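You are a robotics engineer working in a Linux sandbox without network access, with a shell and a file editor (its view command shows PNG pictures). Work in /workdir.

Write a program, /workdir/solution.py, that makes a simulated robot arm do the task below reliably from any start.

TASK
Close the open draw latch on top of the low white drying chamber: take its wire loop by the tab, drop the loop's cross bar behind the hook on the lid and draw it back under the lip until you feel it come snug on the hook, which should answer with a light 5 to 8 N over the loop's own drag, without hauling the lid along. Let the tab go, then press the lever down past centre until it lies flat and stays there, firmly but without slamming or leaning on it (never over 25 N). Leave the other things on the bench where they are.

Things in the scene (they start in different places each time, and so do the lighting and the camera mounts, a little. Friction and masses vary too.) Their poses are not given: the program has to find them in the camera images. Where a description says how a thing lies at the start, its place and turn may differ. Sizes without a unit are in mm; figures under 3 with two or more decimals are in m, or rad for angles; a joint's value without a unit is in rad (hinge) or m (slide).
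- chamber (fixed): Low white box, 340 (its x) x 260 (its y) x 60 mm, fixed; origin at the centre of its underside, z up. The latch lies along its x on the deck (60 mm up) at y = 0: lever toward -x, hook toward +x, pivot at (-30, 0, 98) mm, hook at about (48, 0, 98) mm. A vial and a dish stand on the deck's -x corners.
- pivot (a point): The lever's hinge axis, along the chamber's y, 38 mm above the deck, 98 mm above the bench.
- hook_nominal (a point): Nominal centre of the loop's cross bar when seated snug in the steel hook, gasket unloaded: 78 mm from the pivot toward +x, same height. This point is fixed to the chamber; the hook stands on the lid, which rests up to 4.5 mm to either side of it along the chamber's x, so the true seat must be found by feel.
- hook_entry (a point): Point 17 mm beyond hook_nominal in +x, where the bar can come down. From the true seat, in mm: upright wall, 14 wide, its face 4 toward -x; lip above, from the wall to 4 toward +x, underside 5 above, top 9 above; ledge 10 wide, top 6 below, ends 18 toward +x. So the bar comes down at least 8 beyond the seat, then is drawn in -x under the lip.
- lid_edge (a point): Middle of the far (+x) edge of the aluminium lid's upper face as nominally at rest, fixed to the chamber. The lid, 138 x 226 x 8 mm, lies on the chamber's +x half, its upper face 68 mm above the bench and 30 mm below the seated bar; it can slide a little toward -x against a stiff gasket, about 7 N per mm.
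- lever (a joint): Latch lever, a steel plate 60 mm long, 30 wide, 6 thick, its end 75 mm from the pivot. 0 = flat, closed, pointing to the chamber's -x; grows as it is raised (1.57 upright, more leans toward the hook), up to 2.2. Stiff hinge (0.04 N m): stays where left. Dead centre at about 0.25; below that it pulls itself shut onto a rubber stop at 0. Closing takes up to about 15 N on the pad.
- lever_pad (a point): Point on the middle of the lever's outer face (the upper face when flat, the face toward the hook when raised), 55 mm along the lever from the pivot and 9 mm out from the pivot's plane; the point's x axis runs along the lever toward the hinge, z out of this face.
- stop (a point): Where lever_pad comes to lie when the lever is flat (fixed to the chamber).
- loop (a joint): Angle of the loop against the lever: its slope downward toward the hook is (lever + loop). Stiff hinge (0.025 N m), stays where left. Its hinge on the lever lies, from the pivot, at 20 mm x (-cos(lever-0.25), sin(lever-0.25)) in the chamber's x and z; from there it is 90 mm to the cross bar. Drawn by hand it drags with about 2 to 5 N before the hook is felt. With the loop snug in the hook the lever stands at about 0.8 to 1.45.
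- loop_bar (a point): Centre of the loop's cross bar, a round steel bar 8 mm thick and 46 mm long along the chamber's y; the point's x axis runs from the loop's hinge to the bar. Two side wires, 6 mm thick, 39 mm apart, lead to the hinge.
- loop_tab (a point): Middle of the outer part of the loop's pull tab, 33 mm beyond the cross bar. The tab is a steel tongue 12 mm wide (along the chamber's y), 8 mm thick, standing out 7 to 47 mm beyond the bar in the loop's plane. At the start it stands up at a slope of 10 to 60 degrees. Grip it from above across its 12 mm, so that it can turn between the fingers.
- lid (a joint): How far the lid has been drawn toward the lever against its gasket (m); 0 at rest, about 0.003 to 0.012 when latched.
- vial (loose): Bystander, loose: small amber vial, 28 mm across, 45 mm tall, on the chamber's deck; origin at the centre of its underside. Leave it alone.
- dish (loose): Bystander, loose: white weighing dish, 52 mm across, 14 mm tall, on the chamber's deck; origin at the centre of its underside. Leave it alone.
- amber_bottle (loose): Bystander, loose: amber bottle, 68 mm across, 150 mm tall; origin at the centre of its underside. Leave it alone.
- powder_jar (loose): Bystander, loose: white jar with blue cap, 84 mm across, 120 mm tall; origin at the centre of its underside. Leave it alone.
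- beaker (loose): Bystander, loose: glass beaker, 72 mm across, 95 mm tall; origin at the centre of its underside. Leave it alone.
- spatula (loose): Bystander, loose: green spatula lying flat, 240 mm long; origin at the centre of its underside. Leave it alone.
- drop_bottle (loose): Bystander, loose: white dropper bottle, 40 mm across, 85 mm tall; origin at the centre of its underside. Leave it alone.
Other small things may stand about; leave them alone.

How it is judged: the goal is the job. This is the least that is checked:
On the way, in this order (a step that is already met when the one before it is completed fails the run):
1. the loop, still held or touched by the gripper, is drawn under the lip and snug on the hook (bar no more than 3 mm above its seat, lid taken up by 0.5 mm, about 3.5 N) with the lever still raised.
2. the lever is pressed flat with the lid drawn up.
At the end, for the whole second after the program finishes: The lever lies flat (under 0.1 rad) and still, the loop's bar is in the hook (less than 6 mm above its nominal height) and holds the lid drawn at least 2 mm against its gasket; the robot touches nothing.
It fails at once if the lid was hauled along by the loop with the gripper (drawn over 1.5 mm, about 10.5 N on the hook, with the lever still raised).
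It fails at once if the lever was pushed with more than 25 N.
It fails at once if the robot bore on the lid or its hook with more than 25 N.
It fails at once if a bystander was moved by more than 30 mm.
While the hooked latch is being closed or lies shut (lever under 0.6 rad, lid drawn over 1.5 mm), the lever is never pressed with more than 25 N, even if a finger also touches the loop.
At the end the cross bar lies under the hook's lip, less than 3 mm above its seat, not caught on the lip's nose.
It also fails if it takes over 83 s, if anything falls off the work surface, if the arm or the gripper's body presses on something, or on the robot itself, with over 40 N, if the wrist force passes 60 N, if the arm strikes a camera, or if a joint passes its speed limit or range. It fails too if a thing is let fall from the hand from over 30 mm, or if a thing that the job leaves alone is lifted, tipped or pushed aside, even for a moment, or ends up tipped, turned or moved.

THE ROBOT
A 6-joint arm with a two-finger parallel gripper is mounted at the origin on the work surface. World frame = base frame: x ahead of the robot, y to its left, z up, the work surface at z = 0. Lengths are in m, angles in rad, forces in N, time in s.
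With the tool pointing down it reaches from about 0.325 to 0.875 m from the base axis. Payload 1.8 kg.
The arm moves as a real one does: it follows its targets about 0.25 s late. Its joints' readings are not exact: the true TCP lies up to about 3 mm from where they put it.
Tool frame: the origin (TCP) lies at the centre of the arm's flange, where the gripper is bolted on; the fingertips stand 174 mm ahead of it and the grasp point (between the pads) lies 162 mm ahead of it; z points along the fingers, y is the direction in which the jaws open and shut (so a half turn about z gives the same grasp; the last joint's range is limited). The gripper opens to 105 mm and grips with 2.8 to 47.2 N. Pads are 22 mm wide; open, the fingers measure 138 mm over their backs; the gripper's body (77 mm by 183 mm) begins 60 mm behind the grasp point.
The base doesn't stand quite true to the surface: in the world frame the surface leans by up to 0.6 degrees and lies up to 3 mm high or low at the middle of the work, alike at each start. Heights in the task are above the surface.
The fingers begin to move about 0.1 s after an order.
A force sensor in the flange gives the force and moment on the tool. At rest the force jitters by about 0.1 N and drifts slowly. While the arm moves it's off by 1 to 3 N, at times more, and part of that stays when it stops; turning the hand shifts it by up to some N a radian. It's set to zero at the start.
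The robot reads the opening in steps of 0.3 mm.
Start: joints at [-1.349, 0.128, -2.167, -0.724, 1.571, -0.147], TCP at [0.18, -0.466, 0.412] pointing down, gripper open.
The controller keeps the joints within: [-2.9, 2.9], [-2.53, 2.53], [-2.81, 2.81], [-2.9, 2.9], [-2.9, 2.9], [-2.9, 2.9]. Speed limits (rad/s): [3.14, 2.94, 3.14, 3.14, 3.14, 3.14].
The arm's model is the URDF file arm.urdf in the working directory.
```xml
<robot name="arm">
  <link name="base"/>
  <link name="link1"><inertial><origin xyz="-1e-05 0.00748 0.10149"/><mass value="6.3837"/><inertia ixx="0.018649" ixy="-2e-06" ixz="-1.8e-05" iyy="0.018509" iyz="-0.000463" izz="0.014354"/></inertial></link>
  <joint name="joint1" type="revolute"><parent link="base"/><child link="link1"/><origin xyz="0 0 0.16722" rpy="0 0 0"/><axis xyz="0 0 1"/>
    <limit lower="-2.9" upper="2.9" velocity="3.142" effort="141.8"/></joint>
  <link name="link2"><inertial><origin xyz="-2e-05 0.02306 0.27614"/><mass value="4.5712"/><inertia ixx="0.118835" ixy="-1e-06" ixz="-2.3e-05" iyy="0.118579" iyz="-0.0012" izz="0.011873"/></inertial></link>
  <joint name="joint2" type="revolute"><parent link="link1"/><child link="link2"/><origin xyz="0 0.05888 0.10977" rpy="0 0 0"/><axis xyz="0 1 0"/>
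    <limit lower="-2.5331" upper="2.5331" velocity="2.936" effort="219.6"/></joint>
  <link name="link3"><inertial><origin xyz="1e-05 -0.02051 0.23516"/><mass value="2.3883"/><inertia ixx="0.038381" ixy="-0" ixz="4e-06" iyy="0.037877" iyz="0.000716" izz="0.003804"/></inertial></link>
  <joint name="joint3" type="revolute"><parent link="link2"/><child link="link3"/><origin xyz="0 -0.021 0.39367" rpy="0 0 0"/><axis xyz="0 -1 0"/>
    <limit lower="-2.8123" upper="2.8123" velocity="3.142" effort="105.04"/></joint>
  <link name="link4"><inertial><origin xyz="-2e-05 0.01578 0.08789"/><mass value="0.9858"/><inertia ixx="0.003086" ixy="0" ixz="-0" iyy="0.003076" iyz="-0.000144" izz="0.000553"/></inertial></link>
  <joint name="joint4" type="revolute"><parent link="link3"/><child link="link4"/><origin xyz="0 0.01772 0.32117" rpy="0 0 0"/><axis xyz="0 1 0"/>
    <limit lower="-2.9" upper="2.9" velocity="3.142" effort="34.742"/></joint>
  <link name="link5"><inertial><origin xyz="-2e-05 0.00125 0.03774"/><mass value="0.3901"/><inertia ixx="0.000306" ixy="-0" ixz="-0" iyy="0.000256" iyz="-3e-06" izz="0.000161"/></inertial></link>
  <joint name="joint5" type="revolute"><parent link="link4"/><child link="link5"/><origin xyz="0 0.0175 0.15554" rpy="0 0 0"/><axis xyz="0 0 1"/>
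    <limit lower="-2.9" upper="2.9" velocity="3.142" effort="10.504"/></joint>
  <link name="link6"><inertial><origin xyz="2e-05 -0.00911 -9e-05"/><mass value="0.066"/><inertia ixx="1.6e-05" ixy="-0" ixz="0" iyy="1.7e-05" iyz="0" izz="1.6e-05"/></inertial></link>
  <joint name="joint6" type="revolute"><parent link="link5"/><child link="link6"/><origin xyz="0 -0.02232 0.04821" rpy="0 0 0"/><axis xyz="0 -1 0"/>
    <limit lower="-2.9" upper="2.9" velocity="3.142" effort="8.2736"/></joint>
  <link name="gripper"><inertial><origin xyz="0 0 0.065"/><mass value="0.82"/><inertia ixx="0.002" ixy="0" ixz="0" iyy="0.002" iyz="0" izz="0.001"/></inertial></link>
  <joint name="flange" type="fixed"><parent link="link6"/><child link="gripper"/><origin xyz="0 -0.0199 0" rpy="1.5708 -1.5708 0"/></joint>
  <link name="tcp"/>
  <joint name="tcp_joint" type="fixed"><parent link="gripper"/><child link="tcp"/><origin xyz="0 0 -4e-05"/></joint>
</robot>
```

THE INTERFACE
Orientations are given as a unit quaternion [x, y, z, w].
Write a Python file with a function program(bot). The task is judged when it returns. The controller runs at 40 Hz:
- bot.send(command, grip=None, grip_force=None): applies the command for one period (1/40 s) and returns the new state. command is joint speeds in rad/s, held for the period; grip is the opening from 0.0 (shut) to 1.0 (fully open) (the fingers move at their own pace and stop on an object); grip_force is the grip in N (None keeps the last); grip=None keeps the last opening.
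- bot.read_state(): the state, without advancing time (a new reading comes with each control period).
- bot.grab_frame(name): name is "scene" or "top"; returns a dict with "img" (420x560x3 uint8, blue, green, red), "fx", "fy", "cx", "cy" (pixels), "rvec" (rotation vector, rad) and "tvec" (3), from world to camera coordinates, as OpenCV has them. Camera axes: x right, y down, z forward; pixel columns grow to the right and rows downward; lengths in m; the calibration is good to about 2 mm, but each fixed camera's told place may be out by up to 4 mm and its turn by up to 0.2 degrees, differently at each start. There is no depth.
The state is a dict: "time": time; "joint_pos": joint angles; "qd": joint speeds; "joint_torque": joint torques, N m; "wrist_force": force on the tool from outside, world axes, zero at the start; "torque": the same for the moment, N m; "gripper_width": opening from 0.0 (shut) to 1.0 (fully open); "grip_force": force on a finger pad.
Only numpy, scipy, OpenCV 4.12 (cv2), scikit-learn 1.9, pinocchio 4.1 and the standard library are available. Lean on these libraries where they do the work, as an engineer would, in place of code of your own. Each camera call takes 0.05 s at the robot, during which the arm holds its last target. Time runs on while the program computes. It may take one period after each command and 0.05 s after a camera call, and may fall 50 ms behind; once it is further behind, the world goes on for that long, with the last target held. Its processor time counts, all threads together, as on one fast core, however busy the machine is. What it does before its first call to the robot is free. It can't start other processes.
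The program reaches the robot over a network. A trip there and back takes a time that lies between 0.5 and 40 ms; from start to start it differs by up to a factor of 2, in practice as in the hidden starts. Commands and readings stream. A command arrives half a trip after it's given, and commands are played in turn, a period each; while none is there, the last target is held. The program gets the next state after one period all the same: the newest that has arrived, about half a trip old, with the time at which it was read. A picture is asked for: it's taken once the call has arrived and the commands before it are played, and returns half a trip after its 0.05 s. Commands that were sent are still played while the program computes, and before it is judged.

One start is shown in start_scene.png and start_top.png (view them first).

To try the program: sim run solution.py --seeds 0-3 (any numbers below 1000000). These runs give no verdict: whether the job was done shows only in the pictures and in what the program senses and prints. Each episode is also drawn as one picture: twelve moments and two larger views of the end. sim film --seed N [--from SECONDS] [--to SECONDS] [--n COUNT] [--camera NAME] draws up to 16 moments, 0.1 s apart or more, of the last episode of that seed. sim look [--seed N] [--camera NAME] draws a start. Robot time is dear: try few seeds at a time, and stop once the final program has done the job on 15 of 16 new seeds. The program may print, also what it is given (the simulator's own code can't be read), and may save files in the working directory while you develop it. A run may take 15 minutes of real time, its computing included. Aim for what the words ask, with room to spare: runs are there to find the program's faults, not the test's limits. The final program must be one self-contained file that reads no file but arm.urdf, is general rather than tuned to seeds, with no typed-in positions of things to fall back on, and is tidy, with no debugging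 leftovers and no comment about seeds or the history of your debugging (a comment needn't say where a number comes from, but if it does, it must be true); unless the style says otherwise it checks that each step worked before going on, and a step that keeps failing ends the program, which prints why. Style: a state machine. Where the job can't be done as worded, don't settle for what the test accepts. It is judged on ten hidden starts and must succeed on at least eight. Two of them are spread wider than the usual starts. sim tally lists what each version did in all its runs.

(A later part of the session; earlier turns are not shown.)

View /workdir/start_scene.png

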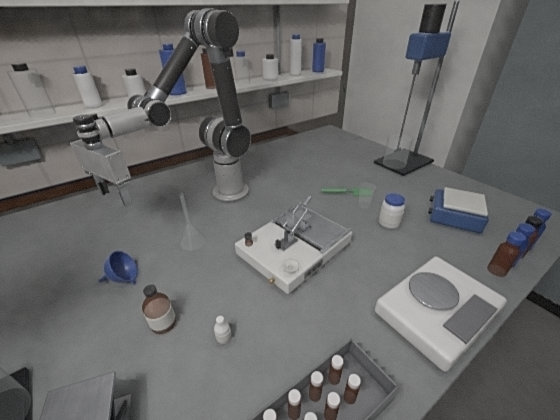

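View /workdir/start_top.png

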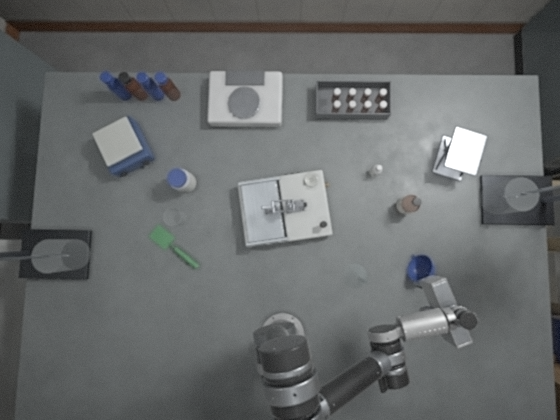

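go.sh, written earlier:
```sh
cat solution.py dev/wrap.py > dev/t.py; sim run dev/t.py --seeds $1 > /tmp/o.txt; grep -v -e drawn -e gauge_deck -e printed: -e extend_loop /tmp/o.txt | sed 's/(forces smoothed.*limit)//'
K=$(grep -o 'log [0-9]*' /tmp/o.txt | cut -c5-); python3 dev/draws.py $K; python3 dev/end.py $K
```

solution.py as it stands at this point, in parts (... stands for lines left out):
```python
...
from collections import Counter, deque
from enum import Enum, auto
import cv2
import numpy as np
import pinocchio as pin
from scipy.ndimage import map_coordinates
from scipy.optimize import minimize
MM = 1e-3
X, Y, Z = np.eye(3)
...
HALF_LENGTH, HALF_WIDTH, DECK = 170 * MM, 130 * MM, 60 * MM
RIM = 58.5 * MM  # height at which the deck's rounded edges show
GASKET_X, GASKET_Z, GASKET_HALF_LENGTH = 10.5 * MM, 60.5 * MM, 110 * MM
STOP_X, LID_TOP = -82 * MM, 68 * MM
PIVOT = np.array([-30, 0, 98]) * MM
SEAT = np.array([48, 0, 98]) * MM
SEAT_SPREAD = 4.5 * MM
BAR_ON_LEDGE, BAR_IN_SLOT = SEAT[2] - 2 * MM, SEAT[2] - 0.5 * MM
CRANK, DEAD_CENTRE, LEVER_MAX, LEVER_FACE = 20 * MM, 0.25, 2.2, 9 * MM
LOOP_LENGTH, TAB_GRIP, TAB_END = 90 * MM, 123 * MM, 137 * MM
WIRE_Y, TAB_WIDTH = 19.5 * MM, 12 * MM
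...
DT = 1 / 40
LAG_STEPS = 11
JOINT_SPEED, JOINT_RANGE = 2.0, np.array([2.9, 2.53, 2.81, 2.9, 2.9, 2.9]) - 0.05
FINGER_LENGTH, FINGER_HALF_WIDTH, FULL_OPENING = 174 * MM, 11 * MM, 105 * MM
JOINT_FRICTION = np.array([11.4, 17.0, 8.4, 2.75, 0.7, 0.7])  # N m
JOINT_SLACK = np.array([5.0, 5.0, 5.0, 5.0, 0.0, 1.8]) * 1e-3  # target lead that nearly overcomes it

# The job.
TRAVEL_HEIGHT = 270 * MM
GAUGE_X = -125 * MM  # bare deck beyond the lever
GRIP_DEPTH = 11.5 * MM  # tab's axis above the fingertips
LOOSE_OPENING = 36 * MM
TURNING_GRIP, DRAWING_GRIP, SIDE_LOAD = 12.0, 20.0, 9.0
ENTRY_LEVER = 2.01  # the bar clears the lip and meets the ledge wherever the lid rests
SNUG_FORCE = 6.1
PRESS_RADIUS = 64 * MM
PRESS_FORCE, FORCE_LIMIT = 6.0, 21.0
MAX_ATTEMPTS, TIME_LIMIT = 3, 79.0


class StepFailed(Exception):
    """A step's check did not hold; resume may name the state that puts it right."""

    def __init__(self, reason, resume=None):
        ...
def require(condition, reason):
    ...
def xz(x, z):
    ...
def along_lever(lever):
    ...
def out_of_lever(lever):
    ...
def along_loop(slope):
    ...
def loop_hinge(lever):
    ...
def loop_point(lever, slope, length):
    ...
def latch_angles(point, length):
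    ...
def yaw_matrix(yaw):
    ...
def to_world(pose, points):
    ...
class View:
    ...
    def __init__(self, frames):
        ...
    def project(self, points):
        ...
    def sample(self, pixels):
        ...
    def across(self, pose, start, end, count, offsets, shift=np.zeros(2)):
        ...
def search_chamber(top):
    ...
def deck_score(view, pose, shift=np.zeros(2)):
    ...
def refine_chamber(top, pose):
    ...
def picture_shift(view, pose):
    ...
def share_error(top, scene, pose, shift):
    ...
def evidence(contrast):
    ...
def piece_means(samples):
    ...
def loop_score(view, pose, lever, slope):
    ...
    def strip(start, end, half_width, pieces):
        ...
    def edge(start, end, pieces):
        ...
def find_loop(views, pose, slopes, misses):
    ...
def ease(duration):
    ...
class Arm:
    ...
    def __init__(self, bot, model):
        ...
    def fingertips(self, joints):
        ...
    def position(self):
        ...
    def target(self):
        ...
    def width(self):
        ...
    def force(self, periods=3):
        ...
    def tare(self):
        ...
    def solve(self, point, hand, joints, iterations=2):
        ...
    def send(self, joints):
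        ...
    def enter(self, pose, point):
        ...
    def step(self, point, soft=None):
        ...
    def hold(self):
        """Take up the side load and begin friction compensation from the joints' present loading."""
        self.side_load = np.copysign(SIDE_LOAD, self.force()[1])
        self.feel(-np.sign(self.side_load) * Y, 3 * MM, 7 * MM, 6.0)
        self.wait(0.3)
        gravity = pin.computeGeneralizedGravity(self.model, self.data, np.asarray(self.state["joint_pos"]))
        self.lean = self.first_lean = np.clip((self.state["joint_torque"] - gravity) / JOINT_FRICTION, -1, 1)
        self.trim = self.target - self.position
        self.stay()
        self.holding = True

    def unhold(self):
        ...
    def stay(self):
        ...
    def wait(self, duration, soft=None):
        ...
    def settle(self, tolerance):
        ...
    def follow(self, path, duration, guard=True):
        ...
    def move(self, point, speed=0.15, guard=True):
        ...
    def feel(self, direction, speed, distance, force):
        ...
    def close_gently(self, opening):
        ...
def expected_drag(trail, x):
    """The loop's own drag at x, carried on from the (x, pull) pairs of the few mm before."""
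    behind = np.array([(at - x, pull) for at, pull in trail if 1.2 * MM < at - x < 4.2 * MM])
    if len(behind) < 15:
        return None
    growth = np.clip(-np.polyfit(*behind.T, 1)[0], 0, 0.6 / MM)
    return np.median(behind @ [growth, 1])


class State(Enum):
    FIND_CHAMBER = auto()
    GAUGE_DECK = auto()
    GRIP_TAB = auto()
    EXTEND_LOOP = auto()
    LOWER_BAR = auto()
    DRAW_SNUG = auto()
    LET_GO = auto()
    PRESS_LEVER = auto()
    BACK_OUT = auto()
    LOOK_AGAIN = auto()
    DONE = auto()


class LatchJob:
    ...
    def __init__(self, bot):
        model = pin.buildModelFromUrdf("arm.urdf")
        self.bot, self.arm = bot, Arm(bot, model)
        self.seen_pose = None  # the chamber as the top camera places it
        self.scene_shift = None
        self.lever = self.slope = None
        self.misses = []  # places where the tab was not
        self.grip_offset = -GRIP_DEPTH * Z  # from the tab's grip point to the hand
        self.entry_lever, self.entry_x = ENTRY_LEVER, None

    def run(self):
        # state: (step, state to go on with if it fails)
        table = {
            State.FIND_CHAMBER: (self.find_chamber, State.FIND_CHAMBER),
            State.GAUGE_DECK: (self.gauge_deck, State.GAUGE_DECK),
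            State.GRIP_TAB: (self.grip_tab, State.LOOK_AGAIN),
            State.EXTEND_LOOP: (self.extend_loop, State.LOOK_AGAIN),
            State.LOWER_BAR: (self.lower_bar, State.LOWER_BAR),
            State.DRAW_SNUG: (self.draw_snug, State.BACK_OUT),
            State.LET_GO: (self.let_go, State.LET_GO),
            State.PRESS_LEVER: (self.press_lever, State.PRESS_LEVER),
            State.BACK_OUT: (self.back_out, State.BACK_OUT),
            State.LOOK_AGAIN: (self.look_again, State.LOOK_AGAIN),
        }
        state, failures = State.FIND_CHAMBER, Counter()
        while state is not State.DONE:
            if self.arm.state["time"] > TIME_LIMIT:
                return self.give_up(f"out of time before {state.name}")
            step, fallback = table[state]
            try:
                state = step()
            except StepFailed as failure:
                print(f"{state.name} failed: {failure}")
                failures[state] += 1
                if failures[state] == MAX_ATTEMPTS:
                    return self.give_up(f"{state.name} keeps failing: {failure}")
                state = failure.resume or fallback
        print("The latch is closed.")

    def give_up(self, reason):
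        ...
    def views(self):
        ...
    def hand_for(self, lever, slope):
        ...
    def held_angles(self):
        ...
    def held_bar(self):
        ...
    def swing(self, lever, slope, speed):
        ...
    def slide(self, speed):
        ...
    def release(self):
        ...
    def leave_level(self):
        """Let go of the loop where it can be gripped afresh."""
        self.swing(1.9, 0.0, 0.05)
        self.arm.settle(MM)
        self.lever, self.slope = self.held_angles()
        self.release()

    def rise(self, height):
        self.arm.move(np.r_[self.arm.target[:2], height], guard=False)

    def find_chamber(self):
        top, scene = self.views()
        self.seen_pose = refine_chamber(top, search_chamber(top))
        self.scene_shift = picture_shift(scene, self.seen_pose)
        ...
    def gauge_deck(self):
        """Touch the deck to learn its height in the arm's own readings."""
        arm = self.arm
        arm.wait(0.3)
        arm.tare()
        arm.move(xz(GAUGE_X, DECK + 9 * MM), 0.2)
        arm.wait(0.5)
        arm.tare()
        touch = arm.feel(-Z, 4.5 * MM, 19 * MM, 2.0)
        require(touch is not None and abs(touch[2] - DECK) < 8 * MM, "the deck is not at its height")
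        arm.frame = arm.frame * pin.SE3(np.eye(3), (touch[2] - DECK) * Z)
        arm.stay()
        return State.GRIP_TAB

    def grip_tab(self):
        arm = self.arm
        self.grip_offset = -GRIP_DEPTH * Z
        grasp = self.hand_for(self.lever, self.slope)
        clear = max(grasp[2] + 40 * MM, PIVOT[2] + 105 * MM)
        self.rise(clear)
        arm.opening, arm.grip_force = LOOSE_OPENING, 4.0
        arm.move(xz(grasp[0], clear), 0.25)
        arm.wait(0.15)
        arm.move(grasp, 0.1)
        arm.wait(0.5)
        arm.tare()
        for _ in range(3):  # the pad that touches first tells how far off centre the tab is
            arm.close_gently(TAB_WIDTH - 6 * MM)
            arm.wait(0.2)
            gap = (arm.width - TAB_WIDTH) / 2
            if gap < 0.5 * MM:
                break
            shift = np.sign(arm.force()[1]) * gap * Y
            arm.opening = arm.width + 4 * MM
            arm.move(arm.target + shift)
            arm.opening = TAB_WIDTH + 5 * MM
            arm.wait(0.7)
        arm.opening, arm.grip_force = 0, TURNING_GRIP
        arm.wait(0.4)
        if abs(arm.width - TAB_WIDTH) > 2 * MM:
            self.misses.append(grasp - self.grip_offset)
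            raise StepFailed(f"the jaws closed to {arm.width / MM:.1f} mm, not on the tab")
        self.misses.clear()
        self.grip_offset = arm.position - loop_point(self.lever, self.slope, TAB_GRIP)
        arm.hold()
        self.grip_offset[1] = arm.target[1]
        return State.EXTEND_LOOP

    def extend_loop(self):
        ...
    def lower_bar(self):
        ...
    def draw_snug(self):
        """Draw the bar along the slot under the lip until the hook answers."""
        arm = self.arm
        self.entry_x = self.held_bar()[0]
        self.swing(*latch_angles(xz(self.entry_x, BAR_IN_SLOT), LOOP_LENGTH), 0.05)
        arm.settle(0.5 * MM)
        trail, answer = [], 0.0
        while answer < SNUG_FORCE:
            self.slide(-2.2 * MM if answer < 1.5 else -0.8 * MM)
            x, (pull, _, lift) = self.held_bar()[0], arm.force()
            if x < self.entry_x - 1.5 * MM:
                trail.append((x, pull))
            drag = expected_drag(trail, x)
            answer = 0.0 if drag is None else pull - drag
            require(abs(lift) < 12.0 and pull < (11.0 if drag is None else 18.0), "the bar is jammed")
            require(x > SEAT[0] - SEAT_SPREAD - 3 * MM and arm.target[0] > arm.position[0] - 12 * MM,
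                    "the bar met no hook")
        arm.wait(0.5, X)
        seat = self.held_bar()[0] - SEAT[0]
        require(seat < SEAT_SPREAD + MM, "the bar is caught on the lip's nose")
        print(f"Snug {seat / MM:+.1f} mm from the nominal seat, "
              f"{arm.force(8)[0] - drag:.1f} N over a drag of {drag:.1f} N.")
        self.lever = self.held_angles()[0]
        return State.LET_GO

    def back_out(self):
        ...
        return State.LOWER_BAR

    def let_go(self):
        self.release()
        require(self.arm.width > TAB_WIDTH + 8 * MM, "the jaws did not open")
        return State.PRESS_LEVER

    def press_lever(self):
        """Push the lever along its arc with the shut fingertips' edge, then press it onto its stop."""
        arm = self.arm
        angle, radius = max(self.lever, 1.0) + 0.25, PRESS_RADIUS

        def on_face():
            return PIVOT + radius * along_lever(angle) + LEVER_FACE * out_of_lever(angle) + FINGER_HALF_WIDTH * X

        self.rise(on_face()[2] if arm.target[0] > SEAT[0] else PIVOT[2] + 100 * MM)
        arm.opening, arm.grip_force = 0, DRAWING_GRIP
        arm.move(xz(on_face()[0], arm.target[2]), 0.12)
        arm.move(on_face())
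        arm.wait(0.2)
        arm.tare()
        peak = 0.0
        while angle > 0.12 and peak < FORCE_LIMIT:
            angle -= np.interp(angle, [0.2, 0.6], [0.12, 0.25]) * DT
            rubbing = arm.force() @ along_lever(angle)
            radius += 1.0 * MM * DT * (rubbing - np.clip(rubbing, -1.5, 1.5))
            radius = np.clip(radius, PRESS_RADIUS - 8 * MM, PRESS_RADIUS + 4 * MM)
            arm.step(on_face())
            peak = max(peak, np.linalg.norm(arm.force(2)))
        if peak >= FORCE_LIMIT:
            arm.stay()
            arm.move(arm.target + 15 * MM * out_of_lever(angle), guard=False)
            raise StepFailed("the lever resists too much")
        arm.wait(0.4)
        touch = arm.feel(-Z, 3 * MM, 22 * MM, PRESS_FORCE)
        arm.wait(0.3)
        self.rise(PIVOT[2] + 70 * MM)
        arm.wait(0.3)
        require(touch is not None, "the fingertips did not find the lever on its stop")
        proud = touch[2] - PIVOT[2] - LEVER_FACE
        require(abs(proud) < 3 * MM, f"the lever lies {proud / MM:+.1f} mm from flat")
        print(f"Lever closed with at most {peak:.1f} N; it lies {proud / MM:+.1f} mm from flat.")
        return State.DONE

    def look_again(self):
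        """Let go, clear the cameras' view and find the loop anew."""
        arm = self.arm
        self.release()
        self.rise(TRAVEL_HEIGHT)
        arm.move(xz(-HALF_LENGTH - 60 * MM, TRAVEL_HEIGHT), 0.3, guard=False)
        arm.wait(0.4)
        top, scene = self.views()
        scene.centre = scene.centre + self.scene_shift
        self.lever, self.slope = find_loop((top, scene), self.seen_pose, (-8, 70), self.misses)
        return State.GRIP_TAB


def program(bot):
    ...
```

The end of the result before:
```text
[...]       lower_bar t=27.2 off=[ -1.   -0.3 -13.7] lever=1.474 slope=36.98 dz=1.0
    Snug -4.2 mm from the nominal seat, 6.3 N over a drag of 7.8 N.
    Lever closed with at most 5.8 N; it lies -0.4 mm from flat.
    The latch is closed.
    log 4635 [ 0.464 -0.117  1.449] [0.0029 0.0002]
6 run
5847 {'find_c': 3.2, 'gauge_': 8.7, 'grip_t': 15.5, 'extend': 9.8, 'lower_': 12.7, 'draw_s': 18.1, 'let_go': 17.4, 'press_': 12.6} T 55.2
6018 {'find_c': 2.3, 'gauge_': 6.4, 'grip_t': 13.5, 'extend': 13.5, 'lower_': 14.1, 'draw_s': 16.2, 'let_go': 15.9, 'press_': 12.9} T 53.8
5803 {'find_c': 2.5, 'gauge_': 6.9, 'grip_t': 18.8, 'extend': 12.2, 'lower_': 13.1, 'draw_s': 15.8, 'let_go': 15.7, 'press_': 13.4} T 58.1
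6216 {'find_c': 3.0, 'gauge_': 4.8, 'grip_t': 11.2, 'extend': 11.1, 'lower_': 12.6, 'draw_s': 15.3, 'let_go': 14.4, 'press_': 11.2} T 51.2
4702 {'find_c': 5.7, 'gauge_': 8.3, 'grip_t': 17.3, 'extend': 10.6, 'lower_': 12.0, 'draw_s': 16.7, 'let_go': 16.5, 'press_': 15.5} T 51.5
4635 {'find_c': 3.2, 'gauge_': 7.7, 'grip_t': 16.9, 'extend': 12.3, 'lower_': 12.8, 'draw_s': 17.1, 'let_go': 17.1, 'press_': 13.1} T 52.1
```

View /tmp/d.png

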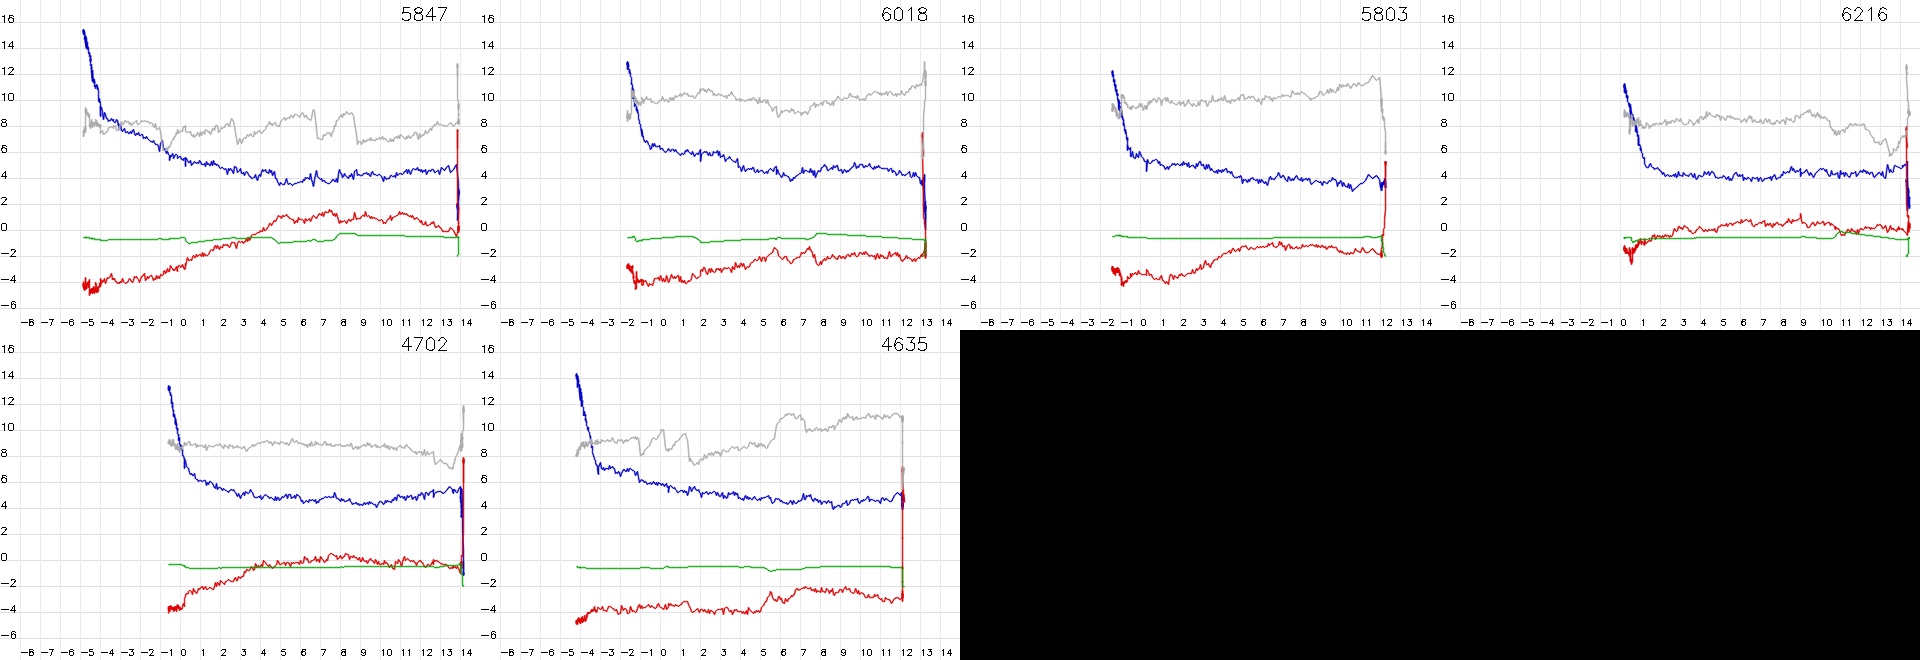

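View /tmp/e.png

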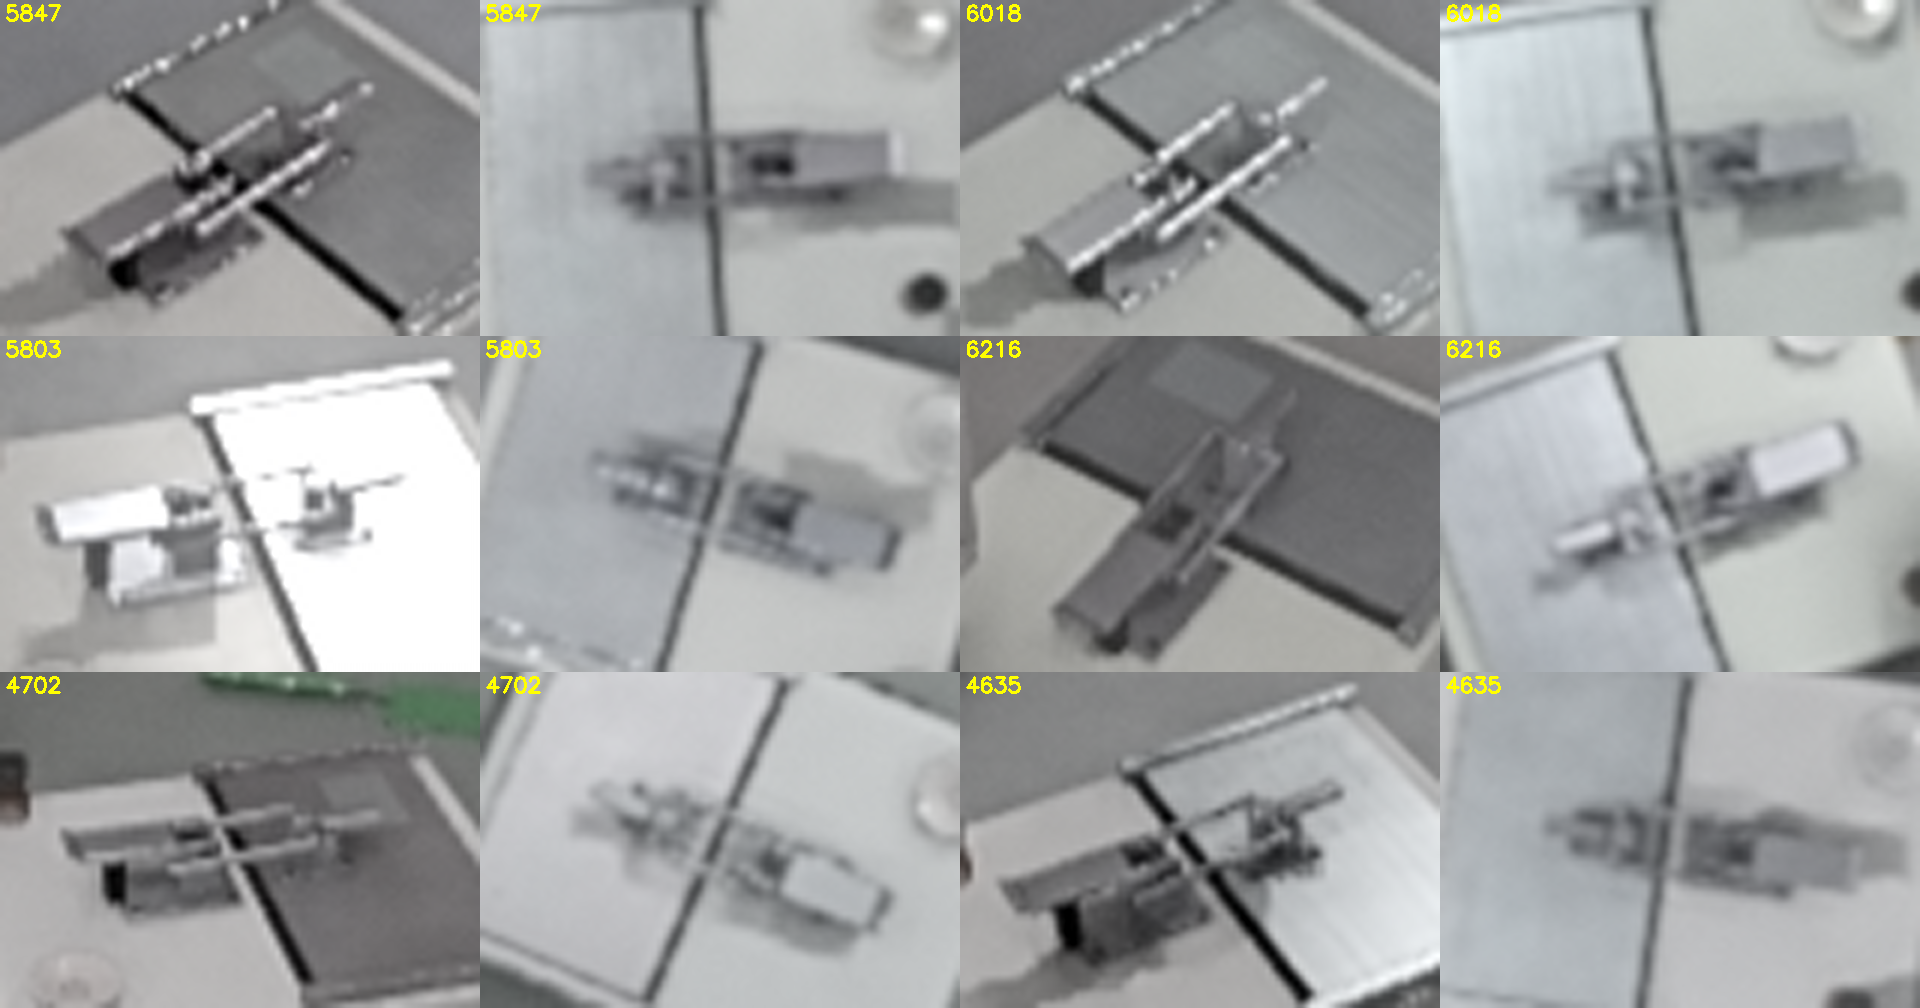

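```bash
cd /workdir; python3 dev/plot.py data/log_5803.pkl 11 27; python3 - <<'E'
import pickle,numpy as np
for k,e in (('5847',3.4),('6018',.3),('5803',-3.2),('6216',6),('4702',4.3),('4635',-3.2),('4779',5.1),('5000',6.2),('4884',2.9),('4340',3),('5366',3),('5728',1.4)):
    L=pickle.load(open(f'data/log_{k}.pkl','rb')); print(k,e,np.mean([l['F'] for l in L if l['tag']=='lower_bar'],0).round(1))
E
```

View /tmp/p.png

```text
5847 3.4 [1.8 8.5 2.8]
6018 0.3 [ 1.8 -8.4  1.6]
5803 -3.2 [ 3.2 -9.   0.8]
6216 6 [1.9 8.8 1.8]
4702 4.3 [2.  8.7 1.6]
4635 -3.2 [ 3.9 -8.9  0.8]
4779 5.1 [1.6 8.5 2. ]
5000 6.2 [1.6 9.  2. ]
4884 2.9 [2.1 8.8 2.2]
4340 3 [2.  9.6 1.9]
5366 3 [ 0.5 -8.5  1.1]
5728 1.4 [1.3 9.1 2. ]
```

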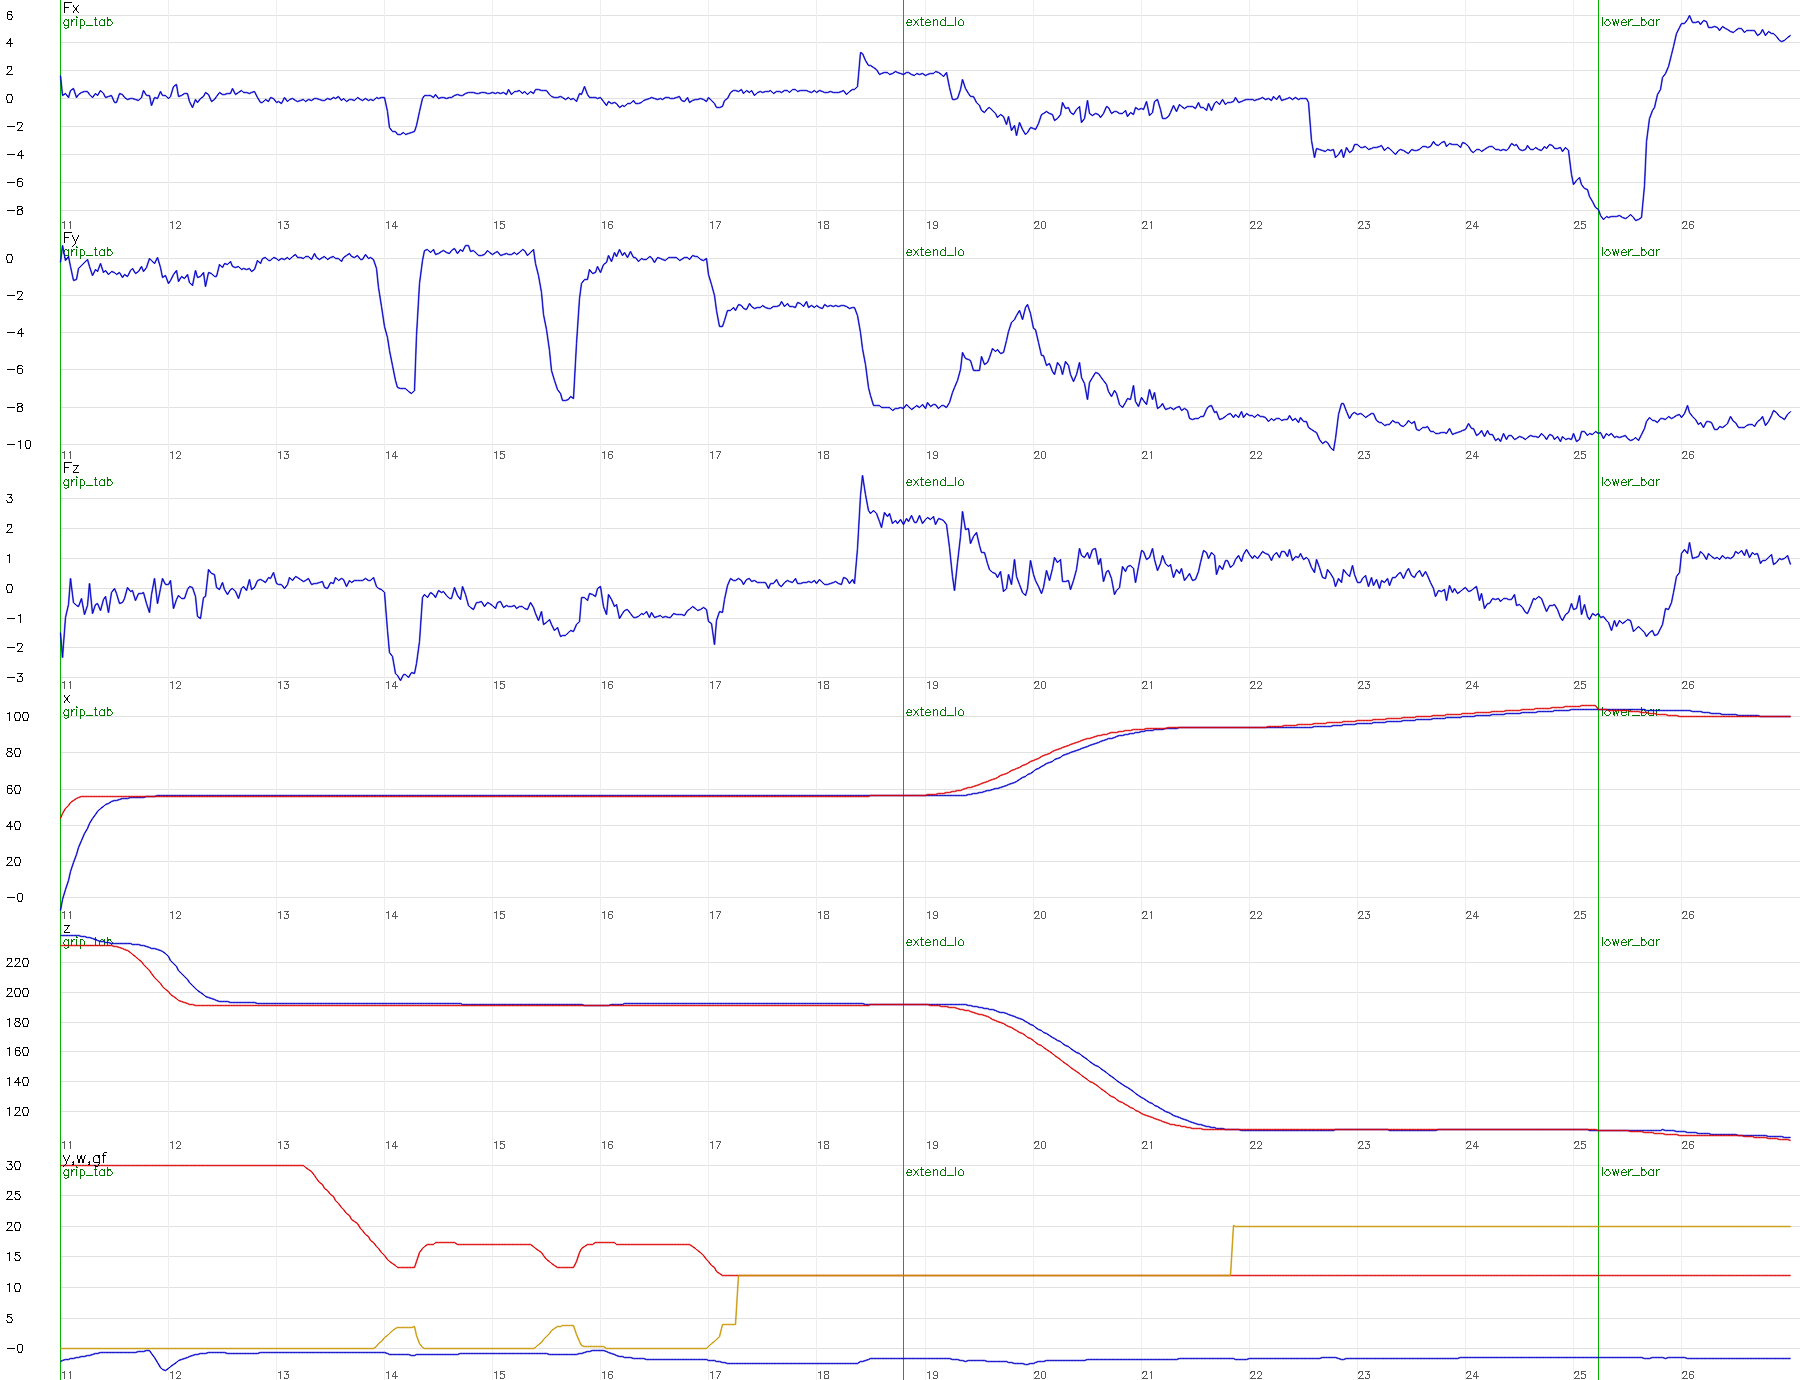

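```bash
cd /workdir; python3 - <<'E'
s=open('solution.py').read()
def rep(a,b,n=1):
    global s
    assert s.count(a)==n,a
    s=s.replace(a,b)
def between(a,b,new):
    global s
    i=s.index(a); j=s.index(b,i); s=s[:i]+new+s[j:]
rep('''        self.side_load = np.copysign(SIDE_LOAD, self.force()[1])
        self.feel(-np.sign(self.side_load) * Y, 3 * MM, 7 * MM, 6.0)
''','''        toward_base = np.copysign(1.0, self.frame.inverse().translation[1])
        self.side_load = SIDE_LOAD * toward_base
        self.feel(-toward_base * Y, 4 * MM, 12 * MM, 6.0)
''')
rep("GRIP_DEPTH = 11.5 * MM","GRIP_DEPTH = 12.5 * MM")
rep("if gap < 0.5 * MM:","if gap < 1.2 * MM:")
rep("arm.feel(-Z, 4.5 * MM, 19 * MM, 2.0)","arm.feel(-Z, 4 * MM, 19 * MM, 1.8)")
rep("(11.0 if drag is None","(9.5 if drag is None")
between("        clear = max(grasp[2]","        arm.move(grasp, 0.1)",'''        if np.linalg.norm(grasp - arm.target) > 20 * MM:
            self.rise(TRAVEL_HEIGHT, 0.25)
            arm.opening = LOOSE_OPENING
            arm.move(xz(grasp[0], TRAVEL_HEIGHT), 0.3)
        arm.grip_force = 4.0
''')
rep("arm.move(grasp, 0.1)","arm.move(grasp, 0.17)")
rep('''    def rise(self, height):
        self.arm.move(np.r_[self.arm.target[:2], height], guard=False)''','''    def rise(self, height, speed=0.15):
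        self.arm.move(np.r_[self.arm.target[:2], height], speed, guard=False)''')
rep("TRAVEL_HEIGHT = 270 * MM","TRAVEL_HEIGHT = 260 * MM")
rep("        self.rise(TRAVEL_HEIGHT)\n","        self.rise(TRAVEL_HEIGHT, 0.25)\n")
rep("MAX_ATTEMPTS, TIME_LIMIT = 3, 79.0","MAX_ATTEMPTS = 3\nLAST_START = 68.0  # s; a step begun later might not end in time")
rep("> TIME_LIMIT","> LAST_START")
between("    def press_lever","    def look_again",'''    def press_lever(self):
        """Push the lever along its arc with the shut fingertips' edge, then press it onto its stop."""
        arm = self.arm
        angle, radius = max(self.lever, 1.0) + 0.25, PRESS_RADIUS

        def on_face():
            edge = PIVOT + radius * along_lever(angle) + LEVER_FACE * out_of_lever(angle)
            return edge + [FINGER_HALF_WIDTH, self.grip_offset[1], 0]

        self.rise(on_face()[2] if arm.target[0] > SEAT[0] else PIVOT[2] + 100 * MM)
        arm.opening, arm.grip_force = 0, DRAWING_GRIP
        arm.move(np.r_[on_face()[:2], arm.target[2]], 0.12)
        arm.move(on_face())
        arm.wait(0.2)
        arm.tare()
        while angle > 0.12:
            angle -= np.interp(angle, [0.2, 0.6], [0.12, 0.25]) * DT
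            rubbing = arm.force() @ along_lever(angle)
            radius += 1.0 * MM * DT * (rubbing - np.clip(rubbing, -1.5, 1.5))
            radius = np.clip(radius, PRESS_RADIUS - 8 * MM, PRESS_RADIUS + 4 * MM)
            arm.step(on_face())
            self.closing_force = max(self.closing_force, arm.force(8) @ out_of_lever(angle))
            if np.linalg.norm(arm.force(2)) > FORCE_LIMIT:
                arm.stay()
                arm.move(arm.target + 15 * MM * out_of_lever(angle), guard=False)
                raise StepFailed("the lever resists too much")
        arm.wait(0.4)
        touch = arm.feel(-Z, 3 * MM, 20 * MM, PRESS_FORCE)
        arm.wait(0.3)
        self.rise(PIVOT[2] + 70 * MM)
        arm.wait(0.3)
        require(touch is not None, "the fingertips did not find the lever on its stop")
        proud = touch[2] - PIVOT[2] - LEVER_FACE
        require(abs(proud) < 3 * MM, f"the lever lies {proud / MM:+.1f} mm from flat")
        if self.closing_force < 1.5:
            raise StepFailed("the lever closed without drawing the lid", State.STOPPED)
        print(f"Closing took {self.closing_force:.1f} N; the lever lies {proud / MM:+.1f} mm from flat.")
        return State.DONE

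''')
rep("    DONE = auto()\n","    DONE = auto()\n    STOPPED = auto()\n")
rep("self.entry_lever, self.entry_x = ENTRY_LEVER, None\n","self.entry_lever, self.entry_x = ENTRY_LEVER, None\n        self.closing_force = 0.0\n")
between("        state, failures =","    def views",'''        state, failures, reason = State.FIND_CHAMBER, Counter(), None
        while state not in (State.DONE, State.STOPPED):
            if self.arm.state["time"] > LAST_START:
                state, reason = State.STOPPED, f"no time left for {state.name}"
                continue
            step, fallback = table[state]
            try:
                state = step()
            except StepFailed as failure:
                failures[state] += 1
                reason = f"{state.name} failed (attempt {failures[state]}): {failure}"
                print(reason)
                state = State.STOPPED if failures[state] == MAX_ATTEMPTS else failure.resume or fallback
        if self.arm.holding:
            self.release()
        print("The latch is closed." if state is State.DONE else f"Stopped: {reason}")

''')
open('solution.py','w').write(s)
E
cat > dev/fault.py <<'E'

_fl=find_loop; _calls=[0]
def find_loop(views,pose,slopes,misses):
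    a,s=_fl(views,pose,slopes,misses); _calls[0]+=1; k=int(pose[0]*1e3)
    if _calls[0]==1:
        if k in(557,558): s+=np.radians(14); print('FAULT miss')
        if k in(545,546): s+=np.radians(3.8); print('FAULT shallow')
        if k in(564,563): s-=np.radians(5); print('FAULT deep')
    return a,s
_sl=LatchJob.slide; _n=[0]
def _slide(self,v):
    _n[0]+=1
    if int(self.seen_pose[0]*1e3) in(603,604) and _n[0]==140: raise StepFailed('FAULT jam')
    _sl(self,v)
LatchJob.slide=_slide
E
sed 's#dev/wrap.py >#dev/wrap.py dev/fault.py >#' dev/go.sh > dev/gof.sh; bash dev/gof.sh 4,19,23,11
```

View /tmp/d.png

```text
seed 4: ran (68.19 s, 0.48 s of it while the program computed)
  peaks : {'wrist_N': 15.6, 'joint_speed': 0.39}
    FAULT miss
      grip_tab t=14.2 off=[ -0.   -0.  -12.5] lever=1.830 slope=46.06 dz=0.8
    GRIP_TAB failed (attempt 1): the jaws closed to 0.3 mm, not on the tab
      look_again t=17.3 off=[ -0.   -0.  -12.5] lever=1.829 slope=30.74 dz=0.8
      grip_tab t=26.0 off=[  1.2  -4.5 -11.2] lever=1.829 slope=30.74 dz=0.8
      lower_bar t=38.5 off=[  2.8  -4.5 -13.2] lever=1.829 slope=30.74 dz=0.8
    Snug -0.4 mm from the nominal seat, 6.5 N over a drag of 6.0 N.
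    Closing took 7.8 N; the lever lies -0.3 mm from flat.
    The latch is closed.
    log 5581 [ 0.558 -0.075  1.175] [-0.0003  0.0002]
seed 19: ran (69.84 s, 0.39 s of it while the program computed)
  peaks : {'wrist_N': 16.64, 'joint_speed': 0.38}
    FAULT shallow
      grip_tab t=15.4 off=[  0.9  -2.2 -11.5] lever=1.822 slope=22.76 dz=0.6
      lower_bar t=25.4 off=[-2.1 -2.2 -2.9] lever=1.912 slope=-0.36 dz=0.6
    LOWER_BAR failed (attempt 1): the tab is held by the very fingertips
      grip_tab t=29.3 off=[  0.3  -1.9 -11.6] lever=1.912 slope=-0.36 dz=0.6
      lower_bar t=39.7 off=[  0.3  -1.9 -12.7] lever=1.912 slope=-0.36 dz=0.6
    Snug -3.0 mm from the nominal seat, 6.4 N over a drag of 7.6 N.
    Closing took 5.6 N; the lever lies -0.3 mm from flat.
    The latch is closed.
    log 5456 [ 0.546 -0.013  1.159] [-0.0014 -0.0019]
seed 23: ran (71.38 s, 0.54 s of it while the program computed)
  peaks : {'wrist_N': 15.23, 'joint_speed': 0.38}
    FAULT deep
      grip_tab t=14.2 off=[  1.3   1.3 -12.1] lever=1.680 slope=25.44 dz=0.2
      lower_bar t=29.8 off=[  4.5   1.3 -18. ] lever=1.859 slope=-0.44 dz=0.2
    LOWER_BAR failed (attempt 1): the fingertips came down to the lid before the bar met the ledge
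      grip_tab t=32.3 off=[ -0.1   0.5 -12.5] lever=1.859 slope=-0.44 dz=0.2
      lower_bar t=42.7 off=[  0.2   0.5 -14. ] lever=1.859 slope=-0.44 dz=0.2
    Snug +0.3 mm from the nominal seat, 6.1 N over a drag of 5.7 N.
    Closing took 9.3 N; the lever lies -0.3 mm from flat.
    The latch is closed.
    log 5646 [0.565 0.108 1.205] [ 0.0002 -0.0001]
seed 11: ran (48.52 s, 0.47 s of it while the program computed)
  peaks : {'wrist_N': 12.82, 'joint_speed': 0.38}
      grip_tab t=16.3 off=[  0.8  -5.  -10.7] lever=1.596 slope=35.56 dz=0.4
      lower_bar t=29.4 off=[ 1.5 -5.  -8. ] lever=1.596 slope=35.56 dz=0.4
    DRAW_SNUG failed (attempt 1): FAULT jam
      lower_bar t=38.5 off=[ 1.5 -5.  -8. ] lever=1.596 slope=35.56 dz=0.4
    LOWER_BAR failed (attempt 1): the bar landed on top of the lip
      lower_bar t=40.1 off=[ 1.5 -5.  -8. ] lever=1.596 slope=35.56 dz=0.4
    LOWER_BAR failed (attempt 2): the bar landed on top of the lip
      lower_bar t=42.2 off=[ 1.5 -5.  -8. ] lever=1.596 slope=35.56 dz=0.4
    LOWER_BAR failed (attempt 3): the bar landed on top of the lip
    Stopped: LOWER_BAR failed (attempt 3): the bar landed on top of the lip
    log 6041 [0.604 0.048 1.128] [ 0.0017 -0.0017]
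4 run
5581 {'find_c': 4.3, 'gauge_': 8.9, 'grip_t': 16.1, 'look_a': 2.4, 'extend': 10.9, 'lower_': 11.4, 'draw_s': 15.9, 'let_go': 16.0, 'press_': 12.3} T 63.6
5456 {'find_c': 3.6, 'gauge_': 9.7, 'grip_t': 16.9, 'extend': 10.8, 'lower_': 14.5, 'draw_s': 17.0, 'let_go': 17.0, 'press_': 13.3} T 65.3
5646 {'find_c': 11.1, 'gauge_': 10.8, 'grip_t': 15.8, 'extend': 11.7, 'lower_': 12.6, 'draw_s': 15.3, 'let_go': 15.3, 'press_': 13.0} T 66.8
6041 {'find_c': 4.6, 'gauge_': 5.6, 'grip_t': 11.6, 'extend': 12.8, 'lower_': 12.9, 'draw_s': 13.3, 'back_o': 12.4} T 42.6
```

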